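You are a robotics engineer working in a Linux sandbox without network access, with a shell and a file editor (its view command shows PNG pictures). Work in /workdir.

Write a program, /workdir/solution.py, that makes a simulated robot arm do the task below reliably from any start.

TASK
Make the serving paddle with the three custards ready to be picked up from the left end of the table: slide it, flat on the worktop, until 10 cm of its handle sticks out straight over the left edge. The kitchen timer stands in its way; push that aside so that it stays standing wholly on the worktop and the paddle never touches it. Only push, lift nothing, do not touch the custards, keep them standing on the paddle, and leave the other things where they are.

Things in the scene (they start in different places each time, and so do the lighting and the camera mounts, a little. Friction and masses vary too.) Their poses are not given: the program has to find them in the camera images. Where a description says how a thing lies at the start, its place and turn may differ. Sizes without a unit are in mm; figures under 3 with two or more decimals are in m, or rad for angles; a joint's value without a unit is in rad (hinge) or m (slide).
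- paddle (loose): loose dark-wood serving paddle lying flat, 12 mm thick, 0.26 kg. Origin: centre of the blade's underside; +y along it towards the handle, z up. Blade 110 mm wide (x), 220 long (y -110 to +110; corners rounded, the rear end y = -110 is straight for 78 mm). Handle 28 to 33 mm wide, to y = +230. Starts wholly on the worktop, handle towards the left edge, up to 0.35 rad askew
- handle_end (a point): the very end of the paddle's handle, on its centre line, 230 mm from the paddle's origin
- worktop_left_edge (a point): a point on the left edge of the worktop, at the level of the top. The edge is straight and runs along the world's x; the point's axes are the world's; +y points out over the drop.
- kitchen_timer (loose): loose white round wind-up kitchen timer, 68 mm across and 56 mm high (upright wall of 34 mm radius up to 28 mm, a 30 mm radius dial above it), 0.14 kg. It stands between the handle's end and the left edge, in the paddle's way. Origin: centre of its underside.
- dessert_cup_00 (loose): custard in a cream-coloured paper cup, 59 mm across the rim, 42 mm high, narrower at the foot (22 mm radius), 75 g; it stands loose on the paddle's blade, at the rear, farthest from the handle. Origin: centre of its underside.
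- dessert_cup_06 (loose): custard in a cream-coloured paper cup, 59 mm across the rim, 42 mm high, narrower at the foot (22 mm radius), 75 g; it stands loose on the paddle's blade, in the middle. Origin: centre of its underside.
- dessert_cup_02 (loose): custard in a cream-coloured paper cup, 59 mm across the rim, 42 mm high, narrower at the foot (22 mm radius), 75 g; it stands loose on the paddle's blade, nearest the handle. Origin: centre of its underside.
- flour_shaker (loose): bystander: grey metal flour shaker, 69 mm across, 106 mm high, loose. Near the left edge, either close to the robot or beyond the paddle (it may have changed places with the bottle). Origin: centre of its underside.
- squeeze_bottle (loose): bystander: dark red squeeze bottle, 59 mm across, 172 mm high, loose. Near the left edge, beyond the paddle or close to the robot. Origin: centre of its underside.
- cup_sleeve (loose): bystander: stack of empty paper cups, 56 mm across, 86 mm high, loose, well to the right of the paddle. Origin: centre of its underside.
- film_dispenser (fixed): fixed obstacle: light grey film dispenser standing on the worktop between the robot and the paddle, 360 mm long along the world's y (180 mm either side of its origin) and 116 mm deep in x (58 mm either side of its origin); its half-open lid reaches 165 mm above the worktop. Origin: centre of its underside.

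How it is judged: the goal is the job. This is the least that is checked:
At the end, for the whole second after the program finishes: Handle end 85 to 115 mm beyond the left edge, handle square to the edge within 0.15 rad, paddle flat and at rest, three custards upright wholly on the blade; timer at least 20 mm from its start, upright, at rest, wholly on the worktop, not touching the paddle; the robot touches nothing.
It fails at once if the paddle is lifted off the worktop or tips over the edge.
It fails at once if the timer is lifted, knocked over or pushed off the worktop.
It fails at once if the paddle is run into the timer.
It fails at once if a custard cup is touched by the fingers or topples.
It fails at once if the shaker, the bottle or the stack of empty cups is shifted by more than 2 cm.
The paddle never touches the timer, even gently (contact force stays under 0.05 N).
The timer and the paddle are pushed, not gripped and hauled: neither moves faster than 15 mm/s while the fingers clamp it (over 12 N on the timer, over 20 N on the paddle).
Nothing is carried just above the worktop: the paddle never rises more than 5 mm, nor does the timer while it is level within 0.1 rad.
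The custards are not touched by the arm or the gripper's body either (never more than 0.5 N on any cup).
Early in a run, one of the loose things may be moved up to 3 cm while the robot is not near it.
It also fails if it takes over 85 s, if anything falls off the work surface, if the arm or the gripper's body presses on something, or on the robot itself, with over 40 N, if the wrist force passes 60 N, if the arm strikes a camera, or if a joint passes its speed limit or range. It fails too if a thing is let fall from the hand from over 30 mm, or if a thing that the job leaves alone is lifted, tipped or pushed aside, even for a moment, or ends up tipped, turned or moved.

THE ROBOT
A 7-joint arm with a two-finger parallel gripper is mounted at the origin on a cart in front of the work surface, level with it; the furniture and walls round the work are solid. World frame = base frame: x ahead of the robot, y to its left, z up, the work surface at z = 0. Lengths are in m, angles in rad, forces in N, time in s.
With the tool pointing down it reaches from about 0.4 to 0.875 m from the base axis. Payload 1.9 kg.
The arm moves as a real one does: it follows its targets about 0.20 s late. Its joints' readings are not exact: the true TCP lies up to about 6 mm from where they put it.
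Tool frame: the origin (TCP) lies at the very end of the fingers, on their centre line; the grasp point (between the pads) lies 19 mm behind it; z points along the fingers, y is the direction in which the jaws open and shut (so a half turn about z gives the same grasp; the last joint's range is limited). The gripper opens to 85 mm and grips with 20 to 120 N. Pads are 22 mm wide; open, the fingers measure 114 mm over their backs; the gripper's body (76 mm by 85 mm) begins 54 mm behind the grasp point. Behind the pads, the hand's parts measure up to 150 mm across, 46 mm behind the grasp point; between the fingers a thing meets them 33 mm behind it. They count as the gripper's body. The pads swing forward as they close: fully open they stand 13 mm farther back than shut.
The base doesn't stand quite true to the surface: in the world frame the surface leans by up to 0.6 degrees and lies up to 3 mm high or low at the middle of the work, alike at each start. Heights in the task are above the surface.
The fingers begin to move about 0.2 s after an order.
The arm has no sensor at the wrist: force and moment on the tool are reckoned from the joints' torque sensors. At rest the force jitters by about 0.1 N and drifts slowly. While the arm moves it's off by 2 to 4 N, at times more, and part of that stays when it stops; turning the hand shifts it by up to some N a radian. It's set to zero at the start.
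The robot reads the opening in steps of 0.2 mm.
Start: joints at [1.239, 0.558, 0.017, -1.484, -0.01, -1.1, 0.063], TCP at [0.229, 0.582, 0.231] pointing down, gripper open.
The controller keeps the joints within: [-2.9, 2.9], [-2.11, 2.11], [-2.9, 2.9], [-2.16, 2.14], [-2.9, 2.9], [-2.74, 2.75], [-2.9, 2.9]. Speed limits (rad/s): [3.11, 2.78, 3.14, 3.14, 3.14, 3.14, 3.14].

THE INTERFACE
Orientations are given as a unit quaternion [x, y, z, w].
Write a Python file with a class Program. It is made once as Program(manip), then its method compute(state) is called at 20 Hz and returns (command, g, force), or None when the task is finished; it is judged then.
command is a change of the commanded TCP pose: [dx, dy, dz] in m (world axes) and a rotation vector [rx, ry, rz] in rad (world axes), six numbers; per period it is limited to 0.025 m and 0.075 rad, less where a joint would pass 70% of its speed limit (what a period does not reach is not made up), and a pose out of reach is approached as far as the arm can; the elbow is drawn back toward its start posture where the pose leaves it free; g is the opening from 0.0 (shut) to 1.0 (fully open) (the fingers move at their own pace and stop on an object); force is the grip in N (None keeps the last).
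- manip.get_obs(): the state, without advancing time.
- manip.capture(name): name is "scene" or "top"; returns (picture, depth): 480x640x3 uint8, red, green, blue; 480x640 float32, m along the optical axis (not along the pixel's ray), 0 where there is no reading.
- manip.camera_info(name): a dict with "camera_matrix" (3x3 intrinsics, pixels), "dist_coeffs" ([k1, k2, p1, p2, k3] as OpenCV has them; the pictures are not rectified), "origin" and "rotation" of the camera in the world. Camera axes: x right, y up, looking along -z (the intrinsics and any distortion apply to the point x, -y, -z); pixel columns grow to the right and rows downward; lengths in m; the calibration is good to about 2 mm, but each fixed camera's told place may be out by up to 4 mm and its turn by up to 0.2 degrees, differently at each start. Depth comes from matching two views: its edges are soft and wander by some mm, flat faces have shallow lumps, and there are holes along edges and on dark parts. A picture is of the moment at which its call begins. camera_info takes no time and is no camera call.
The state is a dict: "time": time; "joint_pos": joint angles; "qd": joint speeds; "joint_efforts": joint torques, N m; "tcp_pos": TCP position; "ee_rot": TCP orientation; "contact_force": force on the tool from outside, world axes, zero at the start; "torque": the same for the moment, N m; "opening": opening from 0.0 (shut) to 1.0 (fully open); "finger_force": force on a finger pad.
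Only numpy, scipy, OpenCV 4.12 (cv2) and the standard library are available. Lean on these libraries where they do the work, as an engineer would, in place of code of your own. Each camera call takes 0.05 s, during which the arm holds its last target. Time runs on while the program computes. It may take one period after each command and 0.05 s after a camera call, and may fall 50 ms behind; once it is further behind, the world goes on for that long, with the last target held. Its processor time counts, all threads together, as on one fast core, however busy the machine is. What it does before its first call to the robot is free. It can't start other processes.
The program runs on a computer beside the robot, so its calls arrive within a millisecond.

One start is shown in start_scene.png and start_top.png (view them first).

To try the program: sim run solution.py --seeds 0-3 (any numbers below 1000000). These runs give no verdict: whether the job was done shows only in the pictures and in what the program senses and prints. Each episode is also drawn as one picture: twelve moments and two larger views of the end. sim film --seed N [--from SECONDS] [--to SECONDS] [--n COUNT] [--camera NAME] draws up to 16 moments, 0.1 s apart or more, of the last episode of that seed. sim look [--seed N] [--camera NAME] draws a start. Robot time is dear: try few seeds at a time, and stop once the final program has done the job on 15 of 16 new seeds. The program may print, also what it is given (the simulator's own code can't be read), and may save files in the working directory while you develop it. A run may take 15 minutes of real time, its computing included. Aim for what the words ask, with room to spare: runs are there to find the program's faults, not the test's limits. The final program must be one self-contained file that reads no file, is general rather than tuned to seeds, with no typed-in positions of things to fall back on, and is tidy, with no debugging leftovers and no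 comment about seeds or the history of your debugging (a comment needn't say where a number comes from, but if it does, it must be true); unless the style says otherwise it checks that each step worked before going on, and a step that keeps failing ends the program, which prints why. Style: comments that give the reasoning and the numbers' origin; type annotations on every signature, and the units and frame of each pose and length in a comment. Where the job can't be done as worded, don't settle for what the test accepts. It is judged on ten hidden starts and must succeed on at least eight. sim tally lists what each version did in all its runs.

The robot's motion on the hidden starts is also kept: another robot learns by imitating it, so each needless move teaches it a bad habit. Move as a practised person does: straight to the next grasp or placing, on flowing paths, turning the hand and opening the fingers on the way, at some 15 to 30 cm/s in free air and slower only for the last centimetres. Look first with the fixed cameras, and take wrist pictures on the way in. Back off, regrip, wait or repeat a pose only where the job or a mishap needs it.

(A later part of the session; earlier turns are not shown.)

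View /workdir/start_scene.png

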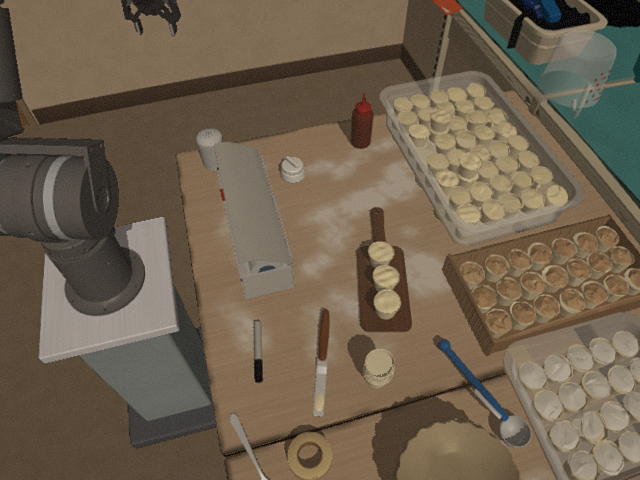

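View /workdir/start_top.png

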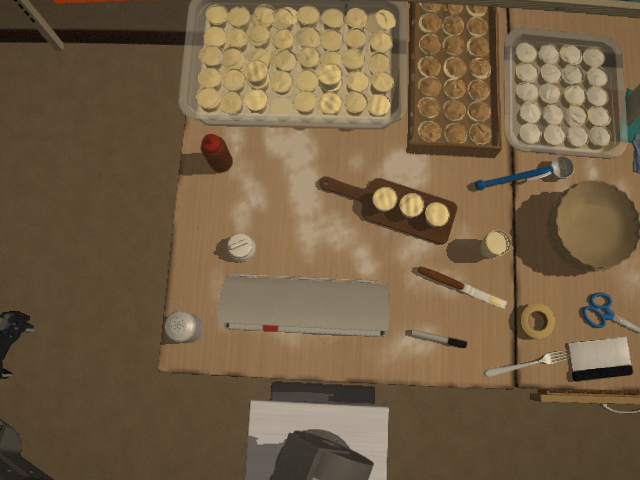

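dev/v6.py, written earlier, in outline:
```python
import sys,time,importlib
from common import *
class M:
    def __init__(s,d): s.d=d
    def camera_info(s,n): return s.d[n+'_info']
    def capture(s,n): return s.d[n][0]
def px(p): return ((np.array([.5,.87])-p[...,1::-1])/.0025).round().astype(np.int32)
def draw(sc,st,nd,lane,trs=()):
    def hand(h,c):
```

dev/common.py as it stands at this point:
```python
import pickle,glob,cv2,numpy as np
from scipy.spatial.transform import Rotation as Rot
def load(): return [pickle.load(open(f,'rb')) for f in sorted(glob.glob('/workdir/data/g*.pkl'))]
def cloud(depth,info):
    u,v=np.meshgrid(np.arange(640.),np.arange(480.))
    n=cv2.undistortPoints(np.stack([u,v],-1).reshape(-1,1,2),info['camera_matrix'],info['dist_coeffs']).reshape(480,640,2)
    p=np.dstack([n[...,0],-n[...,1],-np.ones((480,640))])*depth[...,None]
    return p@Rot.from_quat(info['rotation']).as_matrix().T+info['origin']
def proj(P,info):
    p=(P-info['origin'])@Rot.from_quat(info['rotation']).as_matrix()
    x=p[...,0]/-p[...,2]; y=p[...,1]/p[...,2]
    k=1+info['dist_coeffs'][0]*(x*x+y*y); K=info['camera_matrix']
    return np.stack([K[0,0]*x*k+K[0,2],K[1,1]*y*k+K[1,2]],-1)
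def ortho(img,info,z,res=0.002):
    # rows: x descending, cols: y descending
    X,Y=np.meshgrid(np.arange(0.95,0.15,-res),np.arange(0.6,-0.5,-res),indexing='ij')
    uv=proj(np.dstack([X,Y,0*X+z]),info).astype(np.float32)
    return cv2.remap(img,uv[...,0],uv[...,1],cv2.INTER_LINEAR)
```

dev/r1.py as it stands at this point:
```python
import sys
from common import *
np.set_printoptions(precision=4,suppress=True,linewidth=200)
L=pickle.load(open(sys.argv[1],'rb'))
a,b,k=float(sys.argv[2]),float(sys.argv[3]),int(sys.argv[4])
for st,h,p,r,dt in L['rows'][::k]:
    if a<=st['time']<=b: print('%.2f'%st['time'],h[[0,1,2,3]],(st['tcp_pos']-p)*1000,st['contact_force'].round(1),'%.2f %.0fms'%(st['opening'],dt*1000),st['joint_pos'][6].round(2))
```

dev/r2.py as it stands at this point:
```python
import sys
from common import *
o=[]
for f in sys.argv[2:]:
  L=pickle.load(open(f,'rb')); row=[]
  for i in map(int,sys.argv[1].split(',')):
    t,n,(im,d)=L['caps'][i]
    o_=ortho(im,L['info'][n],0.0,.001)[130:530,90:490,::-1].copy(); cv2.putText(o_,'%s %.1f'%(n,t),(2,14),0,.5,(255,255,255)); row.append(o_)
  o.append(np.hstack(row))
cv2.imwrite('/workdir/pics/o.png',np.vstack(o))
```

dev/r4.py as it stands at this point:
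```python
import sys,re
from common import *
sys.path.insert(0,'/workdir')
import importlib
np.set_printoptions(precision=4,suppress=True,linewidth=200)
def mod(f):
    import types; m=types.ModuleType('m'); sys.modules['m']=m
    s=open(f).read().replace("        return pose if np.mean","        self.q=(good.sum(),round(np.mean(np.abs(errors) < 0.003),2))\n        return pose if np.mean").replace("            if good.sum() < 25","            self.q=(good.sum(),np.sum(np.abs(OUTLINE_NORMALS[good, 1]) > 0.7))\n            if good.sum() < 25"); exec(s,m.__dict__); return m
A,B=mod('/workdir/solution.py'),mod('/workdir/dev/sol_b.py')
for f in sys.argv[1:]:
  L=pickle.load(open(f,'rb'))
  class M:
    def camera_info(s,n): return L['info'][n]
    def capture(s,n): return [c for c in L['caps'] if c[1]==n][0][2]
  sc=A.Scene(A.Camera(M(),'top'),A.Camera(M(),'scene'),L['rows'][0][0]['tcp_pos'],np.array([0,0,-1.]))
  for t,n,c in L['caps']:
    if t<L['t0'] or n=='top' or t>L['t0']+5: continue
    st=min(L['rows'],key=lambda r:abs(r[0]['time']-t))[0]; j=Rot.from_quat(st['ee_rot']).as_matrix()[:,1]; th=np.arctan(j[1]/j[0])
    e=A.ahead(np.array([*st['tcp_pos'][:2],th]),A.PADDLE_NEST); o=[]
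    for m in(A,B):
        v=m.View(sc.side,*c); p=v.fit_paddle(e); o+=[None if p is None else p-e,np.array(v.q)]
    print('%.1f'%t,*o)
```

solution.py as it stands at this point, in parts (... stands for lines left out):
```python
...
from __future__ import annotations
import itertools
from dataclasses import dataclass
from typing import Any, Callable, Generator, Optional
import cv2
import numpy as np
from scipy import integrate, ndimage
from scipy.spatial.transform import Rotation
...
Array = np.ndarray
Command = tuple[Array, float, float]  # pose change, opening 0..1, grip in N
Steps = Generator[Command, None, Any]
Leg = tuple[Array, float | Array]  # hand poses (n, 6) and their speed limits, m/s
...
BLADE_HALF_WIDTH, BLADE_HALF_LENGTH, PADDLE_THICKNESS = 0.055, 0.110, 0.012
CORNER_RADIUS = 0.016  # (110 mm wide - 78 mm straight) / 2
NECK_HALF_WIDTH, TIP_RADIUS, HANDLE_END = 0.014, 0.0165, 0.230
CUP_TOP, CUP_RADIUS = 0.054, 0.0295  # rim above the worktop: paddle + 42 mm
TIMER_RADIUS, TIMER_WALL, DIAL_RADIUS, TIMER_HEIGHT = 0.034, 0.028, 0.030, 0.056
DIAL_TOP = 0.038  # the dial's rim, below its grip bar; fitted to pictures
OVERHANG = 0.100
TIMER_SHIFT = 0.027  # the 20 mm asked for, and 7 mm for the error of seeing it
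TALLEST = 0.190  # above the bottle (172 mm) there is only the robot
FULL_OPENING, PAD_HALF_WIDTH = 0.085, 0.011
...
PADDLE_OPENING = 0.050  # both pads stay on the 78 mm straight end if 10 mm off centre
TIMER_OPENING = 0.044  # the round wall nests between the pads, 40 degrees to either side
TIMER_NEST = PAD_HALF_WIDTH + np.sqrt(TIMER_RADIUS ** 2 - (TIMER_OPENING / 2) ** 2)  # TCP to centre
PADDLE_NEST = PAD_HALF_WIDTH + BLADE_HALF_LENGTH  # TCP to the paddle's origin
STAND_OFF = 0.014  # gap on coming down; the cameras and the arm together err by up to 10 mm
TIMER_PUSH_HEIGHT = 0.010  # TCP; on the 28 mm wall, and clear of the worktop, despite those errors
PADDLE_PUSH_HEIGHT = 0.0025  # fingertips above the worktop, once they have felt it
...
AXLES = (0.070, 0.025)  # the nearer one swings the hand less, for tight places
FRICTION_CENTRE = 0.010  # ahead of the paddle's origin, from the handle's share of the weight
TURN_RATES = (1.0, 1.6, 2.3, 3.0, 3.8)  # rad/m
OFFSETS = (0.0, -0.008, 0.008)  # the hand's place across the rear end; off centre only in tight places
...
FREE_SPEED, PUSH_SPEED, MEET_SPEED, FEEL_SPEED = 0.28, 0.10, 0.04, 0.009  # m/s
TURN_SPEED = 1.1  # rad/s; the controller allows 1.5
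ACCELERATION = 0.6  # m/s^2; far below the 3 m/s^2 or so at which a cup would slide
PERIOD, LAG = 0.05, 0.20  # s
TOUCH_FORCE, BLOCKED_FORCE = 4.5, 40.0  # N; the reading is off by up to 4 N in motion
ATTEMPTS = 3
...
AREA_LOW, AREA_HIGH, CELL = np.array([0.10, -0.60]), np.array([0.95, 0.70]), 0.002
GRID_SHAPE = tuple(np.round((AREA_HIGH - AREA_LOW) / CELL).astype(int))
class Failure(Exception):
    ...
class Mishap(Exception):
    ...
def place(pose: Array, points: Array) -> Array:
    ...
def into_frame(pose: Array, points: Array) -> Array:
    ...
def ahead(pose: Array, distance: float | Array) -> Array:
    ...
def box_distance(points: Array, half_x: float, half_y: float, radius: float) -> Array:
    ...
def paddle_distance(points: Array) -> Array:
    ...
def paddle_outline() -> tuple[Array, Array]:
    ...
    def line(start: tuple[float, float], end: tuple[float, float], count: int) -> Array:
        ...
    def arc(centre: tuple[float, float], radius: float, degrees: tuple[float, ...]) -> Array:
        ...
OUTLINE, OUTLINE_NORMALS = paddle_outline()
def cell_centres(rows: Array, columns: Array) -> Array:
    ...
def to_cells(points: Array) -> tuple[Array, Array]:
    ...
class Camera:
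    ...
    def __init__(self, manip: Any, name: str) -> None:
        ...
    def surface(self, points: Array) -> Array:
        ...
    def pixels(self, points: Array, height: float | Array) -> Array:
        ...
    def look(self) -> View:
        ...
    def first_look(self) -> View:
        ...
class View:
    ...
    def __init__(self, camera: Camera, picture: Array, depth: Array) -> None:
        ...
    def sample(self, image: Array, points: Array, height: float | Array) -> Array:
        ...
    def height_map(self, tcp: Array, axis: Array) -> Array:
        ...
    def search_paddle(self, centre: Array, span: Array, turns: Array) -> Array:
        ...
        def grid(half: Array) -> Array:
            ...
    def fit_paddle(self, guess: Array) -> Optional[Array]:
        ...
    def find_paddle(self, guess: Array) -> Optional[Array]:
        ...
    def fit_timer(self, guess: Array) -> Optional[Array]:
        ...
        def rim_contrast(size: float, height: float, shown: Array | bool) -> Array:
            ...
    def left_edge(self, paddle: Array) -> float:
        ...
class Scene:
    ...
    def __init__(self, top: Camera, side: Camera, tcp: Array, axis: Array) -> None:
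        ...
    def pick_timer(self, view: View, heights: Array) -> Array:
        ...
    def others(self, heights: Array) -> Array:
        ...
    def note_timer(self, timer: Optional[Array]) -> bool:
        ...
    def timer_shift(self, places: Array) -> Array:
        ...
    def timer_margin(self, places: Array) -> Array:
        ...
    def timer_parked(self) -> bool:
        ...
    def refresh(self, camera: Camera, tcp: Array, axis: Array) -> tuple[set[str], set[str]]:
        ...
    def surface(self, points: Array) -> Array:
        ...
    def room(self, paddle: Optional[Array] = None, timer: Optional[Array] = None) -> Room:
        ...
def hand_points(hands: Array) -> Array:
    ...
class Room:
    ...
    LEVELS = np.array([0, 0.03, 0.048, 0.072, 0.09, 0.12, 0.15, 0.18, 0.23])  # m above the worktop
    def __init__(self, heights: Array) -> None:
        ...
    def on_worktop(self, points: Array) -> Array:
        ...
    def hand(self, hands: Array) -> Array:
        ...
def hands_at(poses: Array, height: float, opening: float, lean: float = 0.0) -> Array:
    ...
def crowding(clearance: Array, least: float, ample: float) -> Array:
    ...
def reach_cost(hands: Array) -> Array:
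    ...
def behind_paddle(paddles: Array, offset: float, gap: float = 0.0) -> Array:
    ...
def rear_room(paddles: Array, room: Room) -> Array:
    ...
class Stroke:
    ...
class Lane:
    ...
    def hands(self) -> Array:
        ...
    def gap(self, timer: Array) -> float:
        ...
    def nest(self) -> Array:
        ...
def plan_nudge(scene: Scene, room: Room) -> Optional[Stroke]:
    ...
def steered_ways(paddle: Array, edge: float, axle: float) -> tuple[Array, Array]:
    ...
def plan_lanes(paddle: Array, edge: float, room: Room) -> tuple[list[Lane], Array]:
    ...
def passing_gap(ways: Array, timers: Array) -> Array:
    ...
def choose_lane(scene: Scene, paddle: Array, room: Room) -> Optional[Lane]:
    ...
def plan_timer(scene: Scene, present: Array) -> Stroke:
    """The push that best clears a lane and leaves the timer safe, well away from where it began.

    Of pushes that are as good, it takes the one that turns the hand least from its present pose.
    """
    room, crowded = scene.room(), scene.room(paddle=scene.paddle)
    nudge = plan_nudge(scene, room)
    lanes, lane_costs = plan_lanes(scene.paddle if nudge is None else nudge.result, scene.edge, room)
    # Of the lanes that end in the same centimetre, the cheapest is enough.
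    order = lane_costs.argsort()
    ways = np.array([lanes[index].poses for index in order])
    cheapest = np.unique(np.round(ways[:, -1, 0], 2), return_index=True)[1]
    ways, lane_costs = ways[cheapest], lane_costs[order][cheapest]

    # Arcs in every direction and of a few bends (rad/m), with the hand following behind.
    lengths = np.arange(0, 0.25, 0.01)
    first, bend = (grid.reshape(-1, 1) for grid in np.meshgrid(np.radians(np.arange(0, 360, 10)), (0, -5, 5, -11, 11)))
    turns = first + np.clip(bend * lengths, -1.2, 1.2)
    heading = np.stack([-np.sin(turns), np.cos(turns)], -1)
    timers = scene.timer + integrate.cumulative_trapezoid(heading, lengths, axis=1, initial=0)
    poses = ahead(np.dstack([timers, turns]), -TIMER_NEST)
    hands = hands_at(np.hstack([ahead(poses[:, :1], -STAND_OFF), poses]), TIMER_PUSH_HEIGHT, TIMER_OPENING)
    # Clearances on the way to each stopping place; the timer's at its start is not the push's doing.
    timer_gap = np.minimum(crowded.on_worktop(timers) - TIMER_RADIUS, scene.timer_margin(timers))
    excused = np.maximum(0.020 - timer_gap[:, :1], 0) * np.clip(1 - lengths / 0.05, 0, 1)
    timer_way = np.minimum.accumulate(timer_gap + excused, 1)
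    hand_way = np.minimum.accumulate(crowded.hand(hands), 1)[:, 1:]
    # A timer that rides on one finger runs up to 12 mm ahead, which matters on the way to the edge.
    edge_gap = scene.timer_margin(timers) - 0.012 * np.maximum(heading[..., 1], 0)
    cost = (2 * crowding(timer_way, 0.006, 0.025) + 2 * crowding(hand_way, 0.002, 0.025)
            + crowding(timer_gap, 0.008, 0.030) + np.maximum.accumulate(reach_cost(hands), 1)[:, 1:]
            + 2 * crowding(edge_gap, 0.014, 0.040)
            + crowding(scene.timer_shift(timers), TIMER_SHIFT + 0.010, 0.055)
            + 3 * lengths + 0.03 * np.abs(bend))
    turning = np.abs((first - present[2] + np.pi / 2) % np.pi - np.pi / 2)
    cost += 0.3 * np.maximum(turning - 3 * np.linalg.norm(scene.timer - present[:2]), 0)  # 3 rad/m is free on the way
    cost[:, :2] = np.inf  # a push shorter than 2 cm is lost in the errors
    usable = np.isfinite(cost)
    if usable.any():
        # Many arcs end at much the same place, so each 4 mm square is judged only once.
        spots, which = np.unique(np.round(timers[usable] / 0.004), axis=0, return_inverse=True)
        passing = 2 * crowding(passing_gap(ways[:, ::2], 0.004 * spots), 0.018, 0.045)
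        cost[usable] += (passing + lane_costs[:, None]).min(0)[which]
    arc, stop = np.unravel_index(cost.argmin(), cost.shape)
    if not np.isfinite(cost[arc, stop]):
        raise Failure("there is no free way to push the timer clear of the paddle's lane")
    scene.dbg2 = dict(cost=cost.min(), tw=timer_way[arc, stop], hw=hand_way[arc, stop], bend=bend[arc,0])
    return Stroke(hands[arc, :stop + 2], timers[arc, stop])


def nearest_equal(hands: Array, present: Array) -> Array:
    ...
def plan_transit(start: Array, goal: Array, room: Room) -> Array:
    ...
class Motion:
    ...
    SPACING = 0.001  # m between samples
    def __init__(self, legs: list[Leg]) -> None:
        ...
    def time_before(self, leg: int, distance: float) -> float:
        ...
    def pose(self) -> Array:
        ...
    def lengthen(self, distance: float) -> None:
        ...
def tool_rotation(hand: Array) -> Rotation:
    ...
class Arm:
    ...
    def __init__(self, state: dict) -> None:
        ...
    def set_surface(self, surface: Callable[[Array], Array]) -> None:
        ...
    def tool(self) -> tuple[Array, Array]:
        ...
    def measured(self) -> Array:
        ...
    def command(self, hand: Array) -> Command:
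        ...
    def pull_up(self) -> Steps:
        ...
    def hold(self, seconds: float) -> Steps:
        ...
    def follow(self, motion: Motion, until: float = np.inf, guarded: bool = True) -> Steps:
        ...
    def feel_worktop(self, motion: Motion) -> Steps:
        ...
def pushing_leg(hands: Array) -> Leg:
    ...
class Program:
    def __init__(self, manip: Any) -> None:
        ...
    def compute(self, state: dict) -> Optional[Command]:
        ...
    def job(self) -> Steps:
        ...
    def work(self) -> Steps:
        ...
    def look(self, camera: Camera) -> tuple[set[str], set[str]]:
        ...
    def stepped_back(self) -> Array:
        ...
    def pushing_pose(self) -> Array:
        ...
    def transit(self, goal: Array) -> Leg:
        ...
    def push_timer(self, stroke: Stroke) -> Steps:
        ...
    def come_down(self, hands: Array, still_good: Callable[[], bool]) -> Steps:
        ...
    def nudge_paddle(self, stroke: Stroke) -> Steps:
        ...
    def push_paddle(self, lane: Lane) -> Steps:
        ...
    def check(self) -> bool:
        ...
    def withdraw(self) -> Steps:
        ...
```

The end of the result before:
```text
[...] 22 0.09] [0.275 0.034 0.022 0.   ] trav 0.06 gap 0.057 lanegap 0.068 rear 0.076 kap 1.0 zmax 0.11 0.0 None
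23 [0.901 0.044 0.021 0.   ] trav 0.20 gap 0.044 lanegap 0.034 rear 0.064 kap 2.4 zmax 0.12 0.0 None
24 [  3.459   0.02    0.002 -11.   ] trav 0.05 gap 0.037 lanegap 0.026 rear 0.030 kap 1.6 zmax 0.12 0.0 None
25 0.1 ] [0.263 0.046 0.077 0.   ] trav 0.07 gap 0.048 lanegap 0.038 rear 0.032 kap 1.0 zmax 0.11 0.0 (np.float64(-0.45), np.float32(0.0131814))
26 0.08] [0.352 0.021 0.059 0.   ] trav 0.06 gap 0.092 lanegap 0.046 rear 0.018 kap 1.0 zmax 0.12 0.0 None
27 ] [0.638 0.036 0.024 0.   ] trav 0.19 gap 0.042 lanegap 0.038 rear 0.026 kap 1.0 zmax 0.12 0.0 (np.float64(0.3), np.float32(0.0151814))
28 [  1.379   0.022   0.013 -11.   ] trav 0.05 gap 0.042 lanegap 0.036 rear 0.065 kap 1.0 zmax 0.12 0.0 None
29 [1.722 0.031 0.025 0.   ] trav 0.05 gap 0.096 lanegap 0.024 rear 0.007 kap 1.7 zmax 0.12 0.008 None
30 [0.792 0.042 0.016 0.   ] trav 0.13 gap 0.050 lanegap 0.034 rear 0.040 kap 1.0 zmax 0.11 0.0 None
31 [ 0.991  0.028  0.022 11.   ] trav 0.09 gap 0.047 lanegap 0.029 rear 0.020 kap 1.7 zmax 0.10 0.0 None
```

```bash
cd /workdir; cat > dev/mc.py <<'E'
from v6 import *
import copy,collections
from multiprocessing import Pool
D=load()
def job(k):
    d=D[k]; m=M(d); sc0=Scene(Camera(m,'top'),Camera(m,'scene'),d['state']['tcp_pos'],np.array([0,0,-1.]))
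    rng=np.random.default_rng(k); room=sc0.room(); out=[]
    h0=np.array([.229,.582,-.375,.231,0,.085])
    while len(out)<14:
        sc=copy.copy(sc0)
        sc.paddle=np.array([rng.uniform(.525,.66),rng.triangular(-.31,-.07,.04),rng.uniform(-.35,.3)]); sc.timer=np.array([rng.uniform(.45,.675),rng.uniform(.15,.335)])
        if room.on_worktop(place(sc.paddle,OUTLINE)).min()<.018 or room.on_worktop(sc.timer)<.034+.025 or paddle_distance(into_frame(sc.paddle,sc.timer))<.034+.025: continue
        sc.timer_origins=sc.timer[None]; t0=sc.timer; st=nd=lane=None; r='ok'
        try:
            st=plan_timer(sc,h0); st.t0=t0; H=nearest_equal(st.hands,h0)
            plan_transit(h0,H[0],sc.room(sc.paddle,sc.timer))
            sc.timer=st.result+rng.normal(0,.003,2); nd=plan_nudge(sc,room); lane=choose_lane(sc,nd.result if nd else sc.paddle,room)
            if lane is None: r='relane'
            else:
              e=H[-1].copy(); e[:2]=ahead(st.hands[-1,:3],-.01)[:2]; e[3]+=.01
              plan_transit(e,nearest_equal(nd.hands if nd else lane.hands,e)[0],sc.room(sc.paddle,sc.timer))
              if sc.dbg2['hw']<.008: r='tight'
        except Failure as e: r=str(e)
        im=None
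        if r not in('ok','tight'):
            im=draw(sc,st,nd,lane); cv2.circle(im,px(t0).tolist(),14,(255,255,255)); cv2.putText(im,r[9:45],(2,15),0,.5,(255,255,255))
        out.append((r,im))
    return out
R=sum(Pool(4).map(job,range(32)),[]); print(collections.Counter(r for r,_ in R))
o=[im for _,im in R if im is not None][:20]; o+=[0*o[0]]*3
cv2.imwrite('/workdir/pics/o.png',np.vstack([np.hstack(o[i:i+4]) for i in range(0,len(o)-3,4)]))
E
OMP_NUM_THREADS=1 python3 dev/mc.py
```

View /workdir/pics/o.png

```text
Counter({'ok': 423, 'tight': 18, "there is no free way to push the timer clear of the paddle's lane": 4, 'there is no free lane for the paddle': 2, 'there is no room for the fingers behind the paddle': 1})
```

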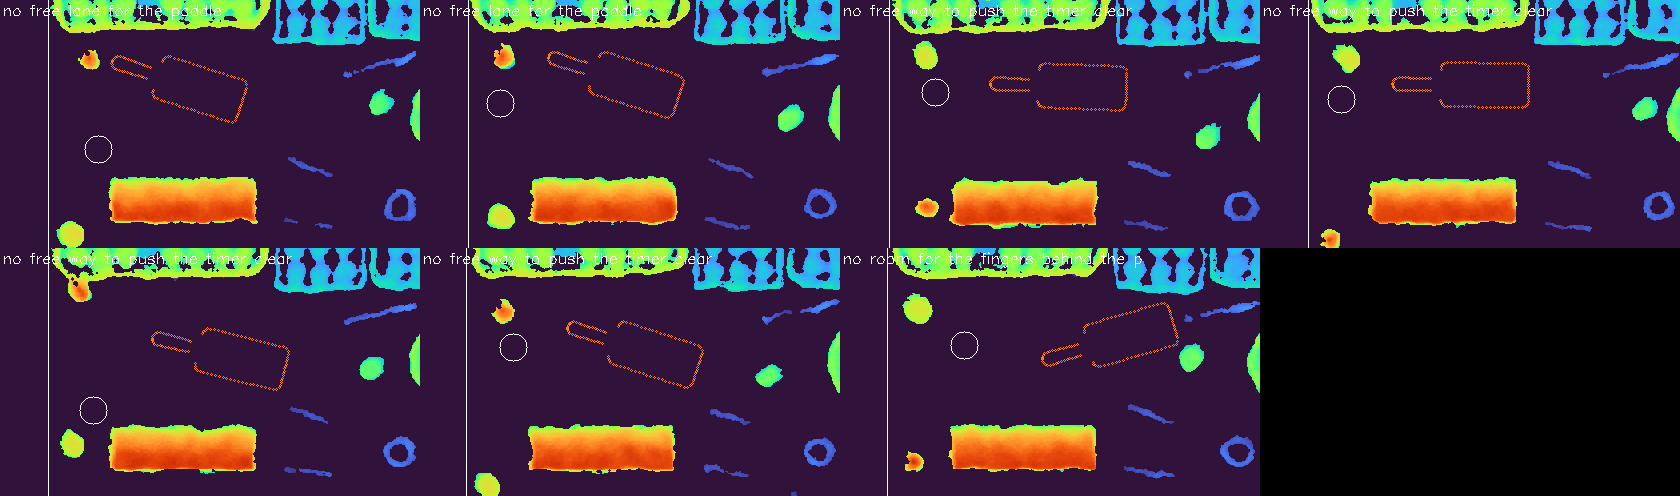

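```bash
cd /workdir; sed -i 's/np.clip(bend \* lengths, -1.2, 1.2)/np.clip(bend * lengths, -1.9, 1.9)  # the wrist can always follow this far/; s/(0, -5, 5, -11, 11)/(0, -5, 5, -10, 10, -16, 16)/' solution.py; OMP_NUM_THREADS=1 python3 dev/mc.py;  python3 dev/v6.py | cut -c1-150 | egrep "^(4|9|12|14|18|24|28) "
python3 - <<'E'
import sys; sys.path.insert(0,'/workdir/dev')
from common import *
print([ (k,np.round(d['top_info']['origin'][:2],3).tolist()) for k,d in enumerate(load())][:0])
E
sh dev/mk.sh 0; sim run dev/logged.py --seeds 12,1,3,24,28,29
```

```text
Counter({'ok': 423, 'tight': 17, "there is no free way to push the timer clear of the paddle's lane": 5, 'there is no free lane for the paddle': 2, 'there is no room for the fingers behind the paddle': 1})
4 [set(), 26] [0.23 0.05 0.07 0.03 0.07] [ 1.559  0.029  0.014 10.   ] trav 0.11 gap 0.036 lanegap 0.086 rear 0.082 kap 2.3 zmax 0.13 0.0 None
9 [set(), 14] [0.3  0.08 0.13 0.05 0.11] [ 1.753  0.02   0.014 10.   ] trav 0.05 gap 0.044 lanegap 0.032 rear 0.023 kap 2.4 zmax 0.11 0.0 None
12 [set(), 4] [0.4  0.12 0.13 0.03 0.09] [  2.383   0.031   0.017 -10.   ] trav 0.05 gap 0.088 lanegap 0.016 rear 0.020 kap 3.0 zmax 0.10 0.008 None
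14 [set(), 5] [0.44 0.09 0.09 0.03 0.07] [ 5.248  0.013  0.002 10.   ] trav 0.15 gap 0.036 lanegap 0.056 rear 0.073 kap 3.0 zmax 0.11 0.0 None
18 [set(), 8] [0.25 0.05 0.08 0.03 0.08] [  1.616   0.026   0.012 -10.   ] trav 0.06 gap 0.034 lanegap 0.034 rear 0.034 kap 1.7 zmax 0.13 0.0 None
24 [set(), 21] [0.41 0.08 0.1  0.04 0.09] [  3.26    0.022   0.002 -10.   ] trav 0.05 gap 0.036 lanegap 0.026 rear 0.030 kap 1.6 zmax 0.12 0.0 None
28 [set(), 7] [0.38 0.08 0.13 0.04 0.09] [  1.345   0.022   0.013 -10.   ] trav 0.05 gap 0.041 lanegap 0.036 rear 0.065 kap 1.0 zmax 0.12 0.0 None
[]
seed 12: ran (18.62 s, 0.23 s of it while the program computed)
  peaks (forces smoothed over 0.04 s; joint_speed as a share of its limit): {'wrist_N': 19.86, 'joint_speed': 0.37}
  printed:
    0.05 plan_timer [ 0.6186 -0.0681 -0.2271] [0.6568 0.2764] -> [0.6919 0.3221] turn [6.1087 5.1487]
    2.38 refresh ('scene', 'pt', '', '', '', 0)
    2.92 plan_timer [ 0.6186 -0.0681 -0.2271] [0.6418 0.2869] -> [0.4937 0.1277] turn [2.9671 1.8171]
    3.58 refresh ('scene', 'pt', '', '', '', 0)
    7.92 refresh ('scene', 'pt', {'timer'}, '', array([0.5042, 0.1307]), 0)
    9.38 refresh ('top', 'p', '', '', '', 0)
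    9.82 refresh ('scene', 'pt', {'timer'}, '', array([0.4982, 0.1307]), 0)
    11.88 touch -5.9 [ 0.5882 -0.1996 -0.2271 -0.0034  0.      0.05  ]
    tip height in push 1.3..7.2
    Handle 101 mm over the edge and +0.008 rad off square; timer moved 212 mm, 214 mm inside the edge, 46 mm from the paddle.
    T(-2,-4,0.000) T(-4,-7,0.000) T(-2,-7,0.000) T(-1,-7,0.000) T(0,-7,0.000) (-0,-2,0.007) (-2,-2,0.011) (-1,-4,0.014) (-0,-4,0.019) (-0,-3,0.017) (-2,1,0.004)
    [array([0.6293, 0.2491, 0.0082]), array([0.6297, 0.2452, 0.0152])]
    /workdir/data/r_19833248.pkl
seed 1: ran (16.1 s, 0.25 s of it while the program computed)
  peaks (forces smoothed over 0.04 s; joint_speed as a share of its limit): {'wrist_N': 21.93, 'joint_speed': 0.34}
  printed:
    0.06 plan_timer [ 0.5924 -0.0831  0.3127] [0.5411 0.337 ] -> [0.6501 0.2705] turn [3.8397 4.4897]
    1.60 refresh ('scene', 'pt', '', '', '', 0)
    4.75 refresh ('scene', 'pt', {'timer'}, '', array([0.6501, 0.2765]), 0)
    6.75 refresh ('top', 'pt', '', '', '', 2)
    7.15 refresh ('scene', 'pt', '', '', '', 0)
    9.40 touch -6.1 [ 0.6339 -0.2115  0.3127 -0.0036  0.      0.05  ]
    tip height in push 0.0..0.6
    Handle 94 mm over the edge and +0.008 rad off square; timer moved 125 mm, 70 mm inside the edge, 44 mm from the paddle.
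    T(-2,-0,0.000) T(-8,-2,0.000) (3,-0,0.013) (3,1,0.014) (3,1,0.014) (3,1,0.014) (3,2,0.015) (2,4,0.007)
    [array([0.5172, 0.2452, 0.0081]), array([0.5172, 0.2458, 0.0108])]
    /workdir/data/r_19824738.pkl
seed 3: ran (22.61 s, 0.71 s of it while the program computed)
  peaks (forces smoothed over 0.04 s; joint_speed as a share of its limit): {'wrist_N': 37.11, 'joint_speed': 0.42}
  printed:
    0.07 plan_timer [ 0.6101 -0.232   0.0581] [0.5416 0.2121] -> [0.4724 0.2521] turn [1.0472 1.0472]
    2.51 refresh ('scene', 'pt', {'timer'}, '', array([0.5626, 0.2046]), 11)
    2.51 plan_timer [ 0.6101 -0.232   0.0581] [0.5626 0.2046] -> [0.476  0.2546] turn [1.0472 1.0472]
    2.92 refresh ('scene', 'pt', '', '', '', 13)
    5.83 refresh ('scene', 'p', '', '', '', 0)
    8.06 refresh ('top', 'p', '', '', '', 0)
    8.51 refresh ('scene', 'pt', '', '', '', 0)
    11.01 touch -1.7 [ 0.6487 -0.3644  0.2681  0.0008  0.45    0.    ]
    12.51 refresh ('top', 'pt', {'paddle'}, array([ 0.5917, -0.1757,  0.0966]), '', 0)
    15.01 touch -6.5 [ 0.6048 -0.3101  0.0966 -0.004   0.      0.05  ]
    tip height in push 0.0..1.6
    Handle 91 mm over the edge and -0.008 rad off square; timer moved 78 mm, 88 mm inside the edge, 44 mm from the paddle.
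    T(0,0,0.000) T(0,0,0.000) (2,-1,0.014) (3,-5,0.015) (3,-4,0.012) (3,-3,0.013) (3,-2,0.015) (3,-2,0.012) (3,-1,0.011) (2,0,0.007)
    [array([ 0.6087,  0.2376, -0.0084]), array([ 0.6088,  0.2372, -0.0081])]
    /workdir/data/r_19836632.pkl
seed 24: ran (4.05 s, 0.4 s of it while the program computed)
  peaks (forces smoothed over 0.04 s; joint_speed as a share of its limit): {'wrist_N': 1.2, 'joint_speed': 0.24}
  printed:
    0.07 plan_timer [ 0.6418 -0.1382  0.0042] [0.4885 0.1734] -> [0.4699 0.2079] turn [0.1745 0.8145]
    2.52 refresh ('scene', 'pt', {'timer'}, '', array([0.478 , 0.1434]), 2)
    Stopped: there is no free way to push the timer clear of the paddle's lane.
    
    None
    /workdir/data/r_19796415.pkl
seed 28: ran (14.19 s, 0.39 s of it while the program computed)
  peaks (forces smoothed over 0.04 s; joint_speed as a share of its limit): {'wrist_N': 26.31, 'joint_speed': 0.25}
  printed:
    0.06 plan_timer [ 0.5345  0.0078 -0.3264] [0.465  0.2966] -> [0.4737 0.2474] turn [3.3161 3.3161]
    1.62 refresh ('scene', 'pt', '', '', '', 3)
    3.87 refresh ('scene', 'pt', {'timer'}, '', array([0.4767, 0.2609]), 10)
    5.69 refresh ('top', 'p', '', '', '', 0)
    6.14 refresh ('scene', 'pt', {'timer'}, '', array([0.4752, 0.2549]), 7)
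    8.19 touch -3.7 [ 0.4988 -0.1227 -0.3264 -0.0012  0.      0.042 ]
    tip height in push -0.1..4.0
    Handle 99 mm over the edge and +0.011 rad off square; timer moved 43 mm, 94 mm inside the edge, 45 mm from the paddle.
    T(-3,-7,0.000) (1,-0,0.013) (1,4,0.005) (-0,4,0.008) (-0,1,0.009) (-1,7,0.010)
    [array([0.6098, 0.2518, 0.0107]), array([0.6109, 0.248 , 0.0092])]
    /workdir/data/r_19839394.pkl
seed 29: ran (16.22 s, 0.32 s of it while the program computed)
  peaks (forces smoothed over 0.04 s; joint_speed as a share of its limit): {'wrist_N': 29.57, 'joint_speed': 0.23}
  printed:
    0.05 plan_timer [ 0.5889 -0.0491 -0.1622] [0.5009 0.1658] -> [0.4805 0.2109] turn [0.1745 0.6745]
    2.42 refresh ('scene', 'pt', '', '', '', 0)
    3.07 plan_timer [ 0.5889 -0.0491 -0.1622] [0.4949 0.1328] -> [0.4802 0.0852] turn [2.9671 2.7171]
    3.57 refresh ('scene', 'pt', {'timer'}, '', array([0.5024, 0.1688]), 0)
    3.57 plan_timer [ 0.5889 -0.0491 -0.1622] [0.5024 0.1688] -> [0.482  0.2139] turn [0.1745 0.6745]
    6.12 refresh ('scene', 'p', '', '', '', 0)
    7.37 refresh ('top', 'p', '', '', '', 0)
    7.77 refresh ('scene', 'pt', {'timer'}, '', array([0.4865, 0.2184]), 0)
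    9.87 touch -5.4 [ 0.5671 -0.1824 -0.1622 -0.0029  0.      0.05  ]
    tip height in push -0.4..3.8
    Handle 101 mm over the edge and +0.013 rad off square; timer moved 52 mm, 125 mm inside the edge, 43 mm from the paddle.
    T(0,0,0.000) (0,-3,0.010) (1,-2,0.012) (0,-1,0.013) (0,-1,0.014) (1,1,0.015) (-2,-1,0.012)
    [array([0.6181, 0.248 , 0.0128]), array([0.6193, 0.2499, 0.0062])]
    /workdir/data/r_19875281.pkl
seed 1 drawn, picture: /workdir/pics/film_43_1.png
seed 3 drawn, picture: /workdir/pics/film_43_3.png
seed 12 drawn, picture: /workdir/pics/film_43_12.png
seed 24 drawn, picture: /workdir/pics/film_43_24.png
seed 28 drawn, picture: /workdir/pics/film_43_28.png
seed 29 drawn, picture: /workdir/pics/film_43_29.png
6 run
```

```bash
cd /workdir; python3 dev/r1.py data/r_19824738.pkl 8.8 17 4; python3 dev/r1.py data/r_19836632.pkl 10.8 11.8 1;python3 dev/r1.py data/r_19836632.pkl 14.6 22 6
cat > dev/r5.py <<'E'
import sys
from common import *
o=[]
for f,idx in (('data/r_19796415.pkl',(1,2,-1)),('data/r_19875281.pkl',(2,3,4))):
  L=pickle.load(open(f,'rb'))
  for i in idx:
    t,n,(im,d)=L['caps'][i]
    u,v=proj(np.array([.49,.17,.03]),L['info'][n]).astype(int)
    z=cloud(d,L['info'][n])[...,2]; c=cv2.applyColorMap(np.clip(z/.1*255,0,255).astype(np.uint8),cv2.COLORMAP_TURBO); c[d==0]=0
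    o_=cv2.resize(np.vstack([im[v-45:v+35,u-40:u+40,::-1],c[v-45:v+35,u-40:u+40]]),None,fx=4,fy=4); cv2.putText(o_,'%s %.1f'%(n,t),(2,14),0,.5,(255,255,255)); o.append(o_)
cv2.imwrite('/workdir/pics/o.png',np.hstack(o))
E
python3 dev/r5.py
```

View /workdir/pics/o.png

```text
8.90 [ 0.6339 -0.2115  0.3127 -0.0054] [0.2547 0.3087 3.1903] [0.7 2.9 2.3] 0.59 0ms -2.18
9.10 [ 0.6339 -0.2115  0.3127 -0.0072] [0.218  0.2944 3.1413] [1.2 2.4 1.4] 0.59 0ms -2.17
9.30 [ 0.6339 -0.2115  0.3127 -0.009 ] [0.2035 0.2914 3.1113] [1.2 3.2 2.2] 0.59 1ms -2.17
9.50 [ 0.6325 -0.2071  0.3127 -0.0036] [ 1.7096 -4.1686 -2.616 ] [-4.7  6.7 20.8] 0.59 0ms -2.17
9.70 [ 0.63   -0.1995  0.3125 -0.0036] [  3.7098 -11.6283  -2.5603] [ 9.5  0.2 11.2] 0.59 0ms -2.16
9.90 [ 0.6255 -0.1889  0.3072 -0.0036] [  4.0791 -18.4974  -2.63  ] [ 5.1 -5.1  9. ] 0.59 1ms -2.15
10.10 [ 0.6177 -0.1706  0.2966 -0.0036] [  8.3217 -26.6947  -2.7093] [  5.6 -11.1  12.2] 0.59 48ms -2.14
10.35 [ 0.6079 -0.1503  0.2776 -0.0036] [ 11.3922 -28.2479  -2.6556] [ 7.3 -9.4 10.4] 0.59 0ms -2.11
10.55 [ 0.5992 -0.1323  0.2586 -0.0036] [ 11.6263 -27.7702  -2.596 ] [ 6.5 -7.7  8.9] 0.59 0ms -2.08
10.80 [ 0.5898 -0.1119  0.2372 -0.0036] [ 10.4705 -25.5646  -2.4847] [ 7.6 -8.1  9.2] 0.59 0ms -2.04
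11.00 [ 0.5818 -0.0937  0.218  -0.0036] [ 11.3713 -28.3406  -2.4499] [ 8.1 -9.1 10.1] 0.59 0ms -2.01
11.20 [ 0.5741 -0.0753  0.1988 -0.0036] [ 10.8317 -28.0085  -2.3913] [  6.5 -10.4  11. ] 0.59 0ms -1.97
11.45 [ 0.5659 -0.0545  0.1771 -0.0036] [  9.5706 -26.0298  -2.3057] [ 7.1 -9.8 10.8] 0.59 0ms -1.92
11.65 [ 0.559  -0.0358  0.1577 -0.0036] [ 10.1982 -28.834   -2.2935] [  7.4 -11.6  11.5] 0.59 0ms -1.89
11.85 [ 0.5524 -0.017   0.1383 -0.0036] [  9.6549 -28.5836  -2.2441] [  6.4 -12.7  12.8] 0.59 0ms -1.85
12.10 [ 0.5455  0.0043  0.1164 -0.0036] [  8.4547 -26.6085  -2.1907] [  6.5 -11.6  12.5] 0.59 0ms -1.8
12.30 [ 0.5397  0.0233  0.0968 -0.0036] [  8.8551 -29.4031  -2.1893] [  6.6 -12.6  15.2] 0.59 0ms -1.76
12.50 [ 0.5343  0.0425  0.0773 -0.0036] [  8.28   -29.2275  -2.1797] [  6.  -12.2  15.1] 0.59 0ms -1.71
12.75 [ 0.5286  0.064   0.0552 -0.0036] [  7.3802 -27.8872  -2.16  ] [  4.5 -12.6  14.7] 0.59 0ms -1.66
12.95 [ 0.524   0.0831  0.0356 -0.0036] [  7.3137 -29.6523  -2.1757] [  6.1 -13.8  15. ] 0.59 0ms -1.61
13.15 [ 0.5197  0.1023  0.016  -0.0036] [  6.7571 -29.5582  -2.1854] [  5.3 -14.7  16.3] 0.59 0ms -1.56
13.40 [ 0.5166  0.1224  0.0006 -0.0036] [  4.6662 -26.6378  -2.1497] [  5.3 -14.2  15.2] 0.59 0ms -1.51
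13.60 [ 0.5165  0.1264  0.     -0.0036] [  1.292  -14.3843  -2.0298] [  5.1 -11.8  12.3] 0.59 0ms -1.47
13.80 [0.5165 0.1216 0.     0.0012] [-0.1849 -2.9043 -6.7389] [  5.7 -12.1  14.5] 0.59 0ms -1.45
14.00 [0.5165 0.1164 0.     0.0287] [ -0.561    3.096  -31.3718] [ 2.2  1.1 -2.8] 0.59 0ms -1.44
14.20 [0.5165 0.1164 0.     0.0532] [ -1.8952   4.2621 -31.8841] [ 2.4  2.5 -1.2] 0.59 0ms -1.44
14.40 [0.5165 0.1164 0.     0.0564] [-3.2235 -0.3839 -8.5924] [ 0.1  1.7 -0.8] 0.59 0ms -1.43
14.60 [0.5165 0.1164 0.     0.0564] [-1.2227 -0.9972 -0.9375] [ 1.2  2.7 -1.6] 0.59 154ms -1.42
10.81 [ 0.6487 -0.3644  0.2681 -0.0037] [0.1965 0.2865 3.1051] [-1.1 -0.7 -0.8] 0.00 0ms -2.11
10.86 [ 0.6487 -0.3644  0.2681 -0.0041] [0.2008 0.3004 3.109 ] [-1.1 -0.3 -0.3] 0.00 0ms -2.11
10.91 [ 0.6487 -0.3644  0.2681 -0.0046] [0.1816 0.2783 3.121 ] [-1.1 -0.1  1. ] -0.00 1ms -2.11
10.96 [ 0.6487 -0.3644  0.2681  0.0008] [ 0.1944  0.2469 -2.4996] [-0.8  1.1  4.6] -0.00 1ms -2.11
11.01 [ 0.6484 -0.3636  0.2681  0.0008] [ 0.4701 -0.6008 -2.5976] [-0.9  1.6  6.8] -0.00 0ms -2.11
11.06 [ 0.648  -0.3619  0.2681  0.0008] [ 0.9895 -2.2947 -2.6405] [-2.2  1.8  7.5] -0.00 0ms -2.11
11.11 [ 0.6474 -0.36    0.2681  0.0008] [ 1.5475 -4.2234 -2.6862] [-1.9  1.7  8.6] -0.00 0ms -2.11
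11.16 [ 0.6469 -0.358   0.2681  0.0008] [ 1.788  -6.0845 -2.8324] [ 5.8  0.3 14.1] -0.00 0ms -2.11
11.21 [ 0.6464 -0.3561  0.2681  0.0008] [ 2.2192 -8.0025 -2.9772] [ 9.6  0.2 18.9] -0.00 1ms -2.11
11.26 [ 0.6458 -0.3542  0.2681  0.0008] [ 2.6438 -9.8607 -2.9234] [11.2 -2.  16.1] 0.00 0ms -2.11
11.31 [ 0.6453 -0.3522  0.2681  0.0008] [  2.8926 -11.5837  -2.8136] [ 7.6 -1.3 10.9] 0.00 0ms -2.1
11.36 [ 0.6448 -0.3503  0.2681  0.0008] [  1.8673 -12.8532  -2.7143] [ 8.  -1.7  9.9] 0.00 0ms -2.1
11.41 [ 0.6443 -0.3484  0.2681  0.0008] [  1.0933 -14.1848  -2.7402] [ 7.  -2.5 10.4] 0.00 0ms -2.1
11.46 [ 0.6437 -0.3464  0.2681  0.0008] [  0.7635 -15.2745  -2.6854] [ 7.5 -6.8  7.4] 0.00 0ms -2.1
11.51 [ 0.6431 -0.3442  0.2681  0.0008] [  0.3841 -16.2457  -2.6566] [ 5.4 -7.1  7.2] -0.00 0ms -2.1
11.56 [ 0.6422 -0.341   0.2681  0.0008] [  0.3619 -17.8849  -2.6649] [ 4.  -7.8  7.7] -0.00 0ms -2.09
11.61 [ 0.6411 -0.3368  0.2681  0.0008] [  0.786  -20.5482  -2.6739] [ 3.8 -9.4  7.7] -0.00 0ms -2.09
11.66 [ 0.6397 -0.3319  0.2681  0.0008] [  1.4167 -23.5702  -2.6909] [  3.  -10.3   8.6] -0.00 0ms -2.09
11.71 [ 0.6384 -0.3271  0.2681  0.0008] [  2.0402 -26.2594  -2.7253] [  2.  -11.    9.8] -0.00 1ms -2.08
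11.76 [ 0.6371 -0.3223  0.2681  0.0008] [  2.6088 -28.4089  -2.7472] [  1.9 -11.8  10.4] -0.00 0ms -2.08
14.76 [ 0.6048 -0.3101  0.0966 -0.0081] [-0.2872 -0.2471  3.1934] [-2.2  0.5 -1.2] 0.59 0ms -2.07
15.06 [ 0.6045 -0.3075  0.0966 -0.004 ] [-0.2222 -3.0212 -2.5904] [-2.2  1.6 13.9] 0.59 0ms -2.07
15.36 [ 0.6031 -0.2955  0.0954 -0.004 ] [  0.0858 -14.2612  -2.5408] [ 4.8 -6.   8.5] 0.59 0ms -2.07
15.66 [ 0.5961 -0.2736  0.068  -0.004 ] [  4.687  -24.0947  -2.5867] [  1.6 -13.1  13.6] 0.59 0ms -2.05
16.01 [ 0.5852 -0.243   0.0183 -0.004 ] [  8.2075 -29.2173  -2.3671] [  4.4 -13.3   9.3] 0.59 0ms -2.0
16.36 [ 0.576  -0.2117 -0.0313 -0.004 ] [  6.686  -27.0945  -2.1072] [  3.4 -12.7   9.5] 0.59 1ms -1.93
16.66 [ 0.5688 -0.1821 -0.0771 -0.004 ] [  6.4067 -30.2855  -1.9393] [  2.5 -14.8  12.1] 0.59 0ms -1.87
17.01 [ 0.5674 -0.1495 -0.1    -0.004 ] [  0.528  -29.3973  -1.7249] [  2.6 -14.2  14. ] 0.59 0ms -1.79
17.31 [ 0.5704 -0.1194 -0.1    -0.004 ] [ -2.9812 -31.7709  -1.6801] [ -1.3 -16.5  18.4] 0.59 0ms -1.74
17.66 [ 0.5736 -0.0867 -0.1    -0.004 ] [ -3.3205 -31.7092  -1.6065] [ -1.5 -18.9  20.2] 0.59 0ms -1.69
17.96 [ 0.5766 -0.0567 -0.1    -0.004 ] [ -3.2951 -32.4029  -1.5422] [ -2.4 -18.6  22.3] 0.59 0ms -1.64
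18.31 [ 0.5799 -0.0242 -0.1    -0.004 ] [ -3.3077 -33.0104  -1.4751] [ -1.  -20.2  22.7] 0.59 0ms -1.59
18.61 [ 0.5829  0.0057 -0.1    -0.004 ] [ -4.1829 -33.3475  -1.4059] [  0.1 -18.9  24.6] 0.59 29ms -1.54
18.96 [ 0.5861  0.0381 -0.1    -0.004 ] [ -6.628  -34.0268  -1.2112] [ -0.4 -16.4  13.6] 0.59 0ms -1.48
19.31 [ 0.5933  0.0693 -0.0781 -0.004 ] [-10.8519 -29.662   -1.0414] [ -1.7 -10.8   8.5] 0.59 0ms -1.42
19.61 [ 0.6036  0.0971 -0.0323 -0.004 ] [-13.9919 -31.9494  -1.1051] [ -4.5 -10.8   7.8] 0.59 0ms -1.4
19.96 [ 0.61    0.1242 -0.0007 -0.004 ] [ -9.5356 -29.6474  -1.1667] [-4.8 -9.8  9.9] 0.59 0ms -1.38
20.26 [ 0.6102  0.1234  0.     -0.0019] [ -5.0197 -10.0032  -3.2105] [ -4.  -14.   10.6] 0.59 0ms -1.36
20.56 [0.6102 0.1155 0.     0.0366] [ -6.9114   1.0361 -39.2651] [-0.1 -1.4 -3.9] 0.59 0ms -1.36
20.86 [0.6102 0.1155 0.     0.056 ] [ -0.2023   0.9658 -12.4494] [-0.2 -0.7 -2. ] 0.59 0ms -1.36
```

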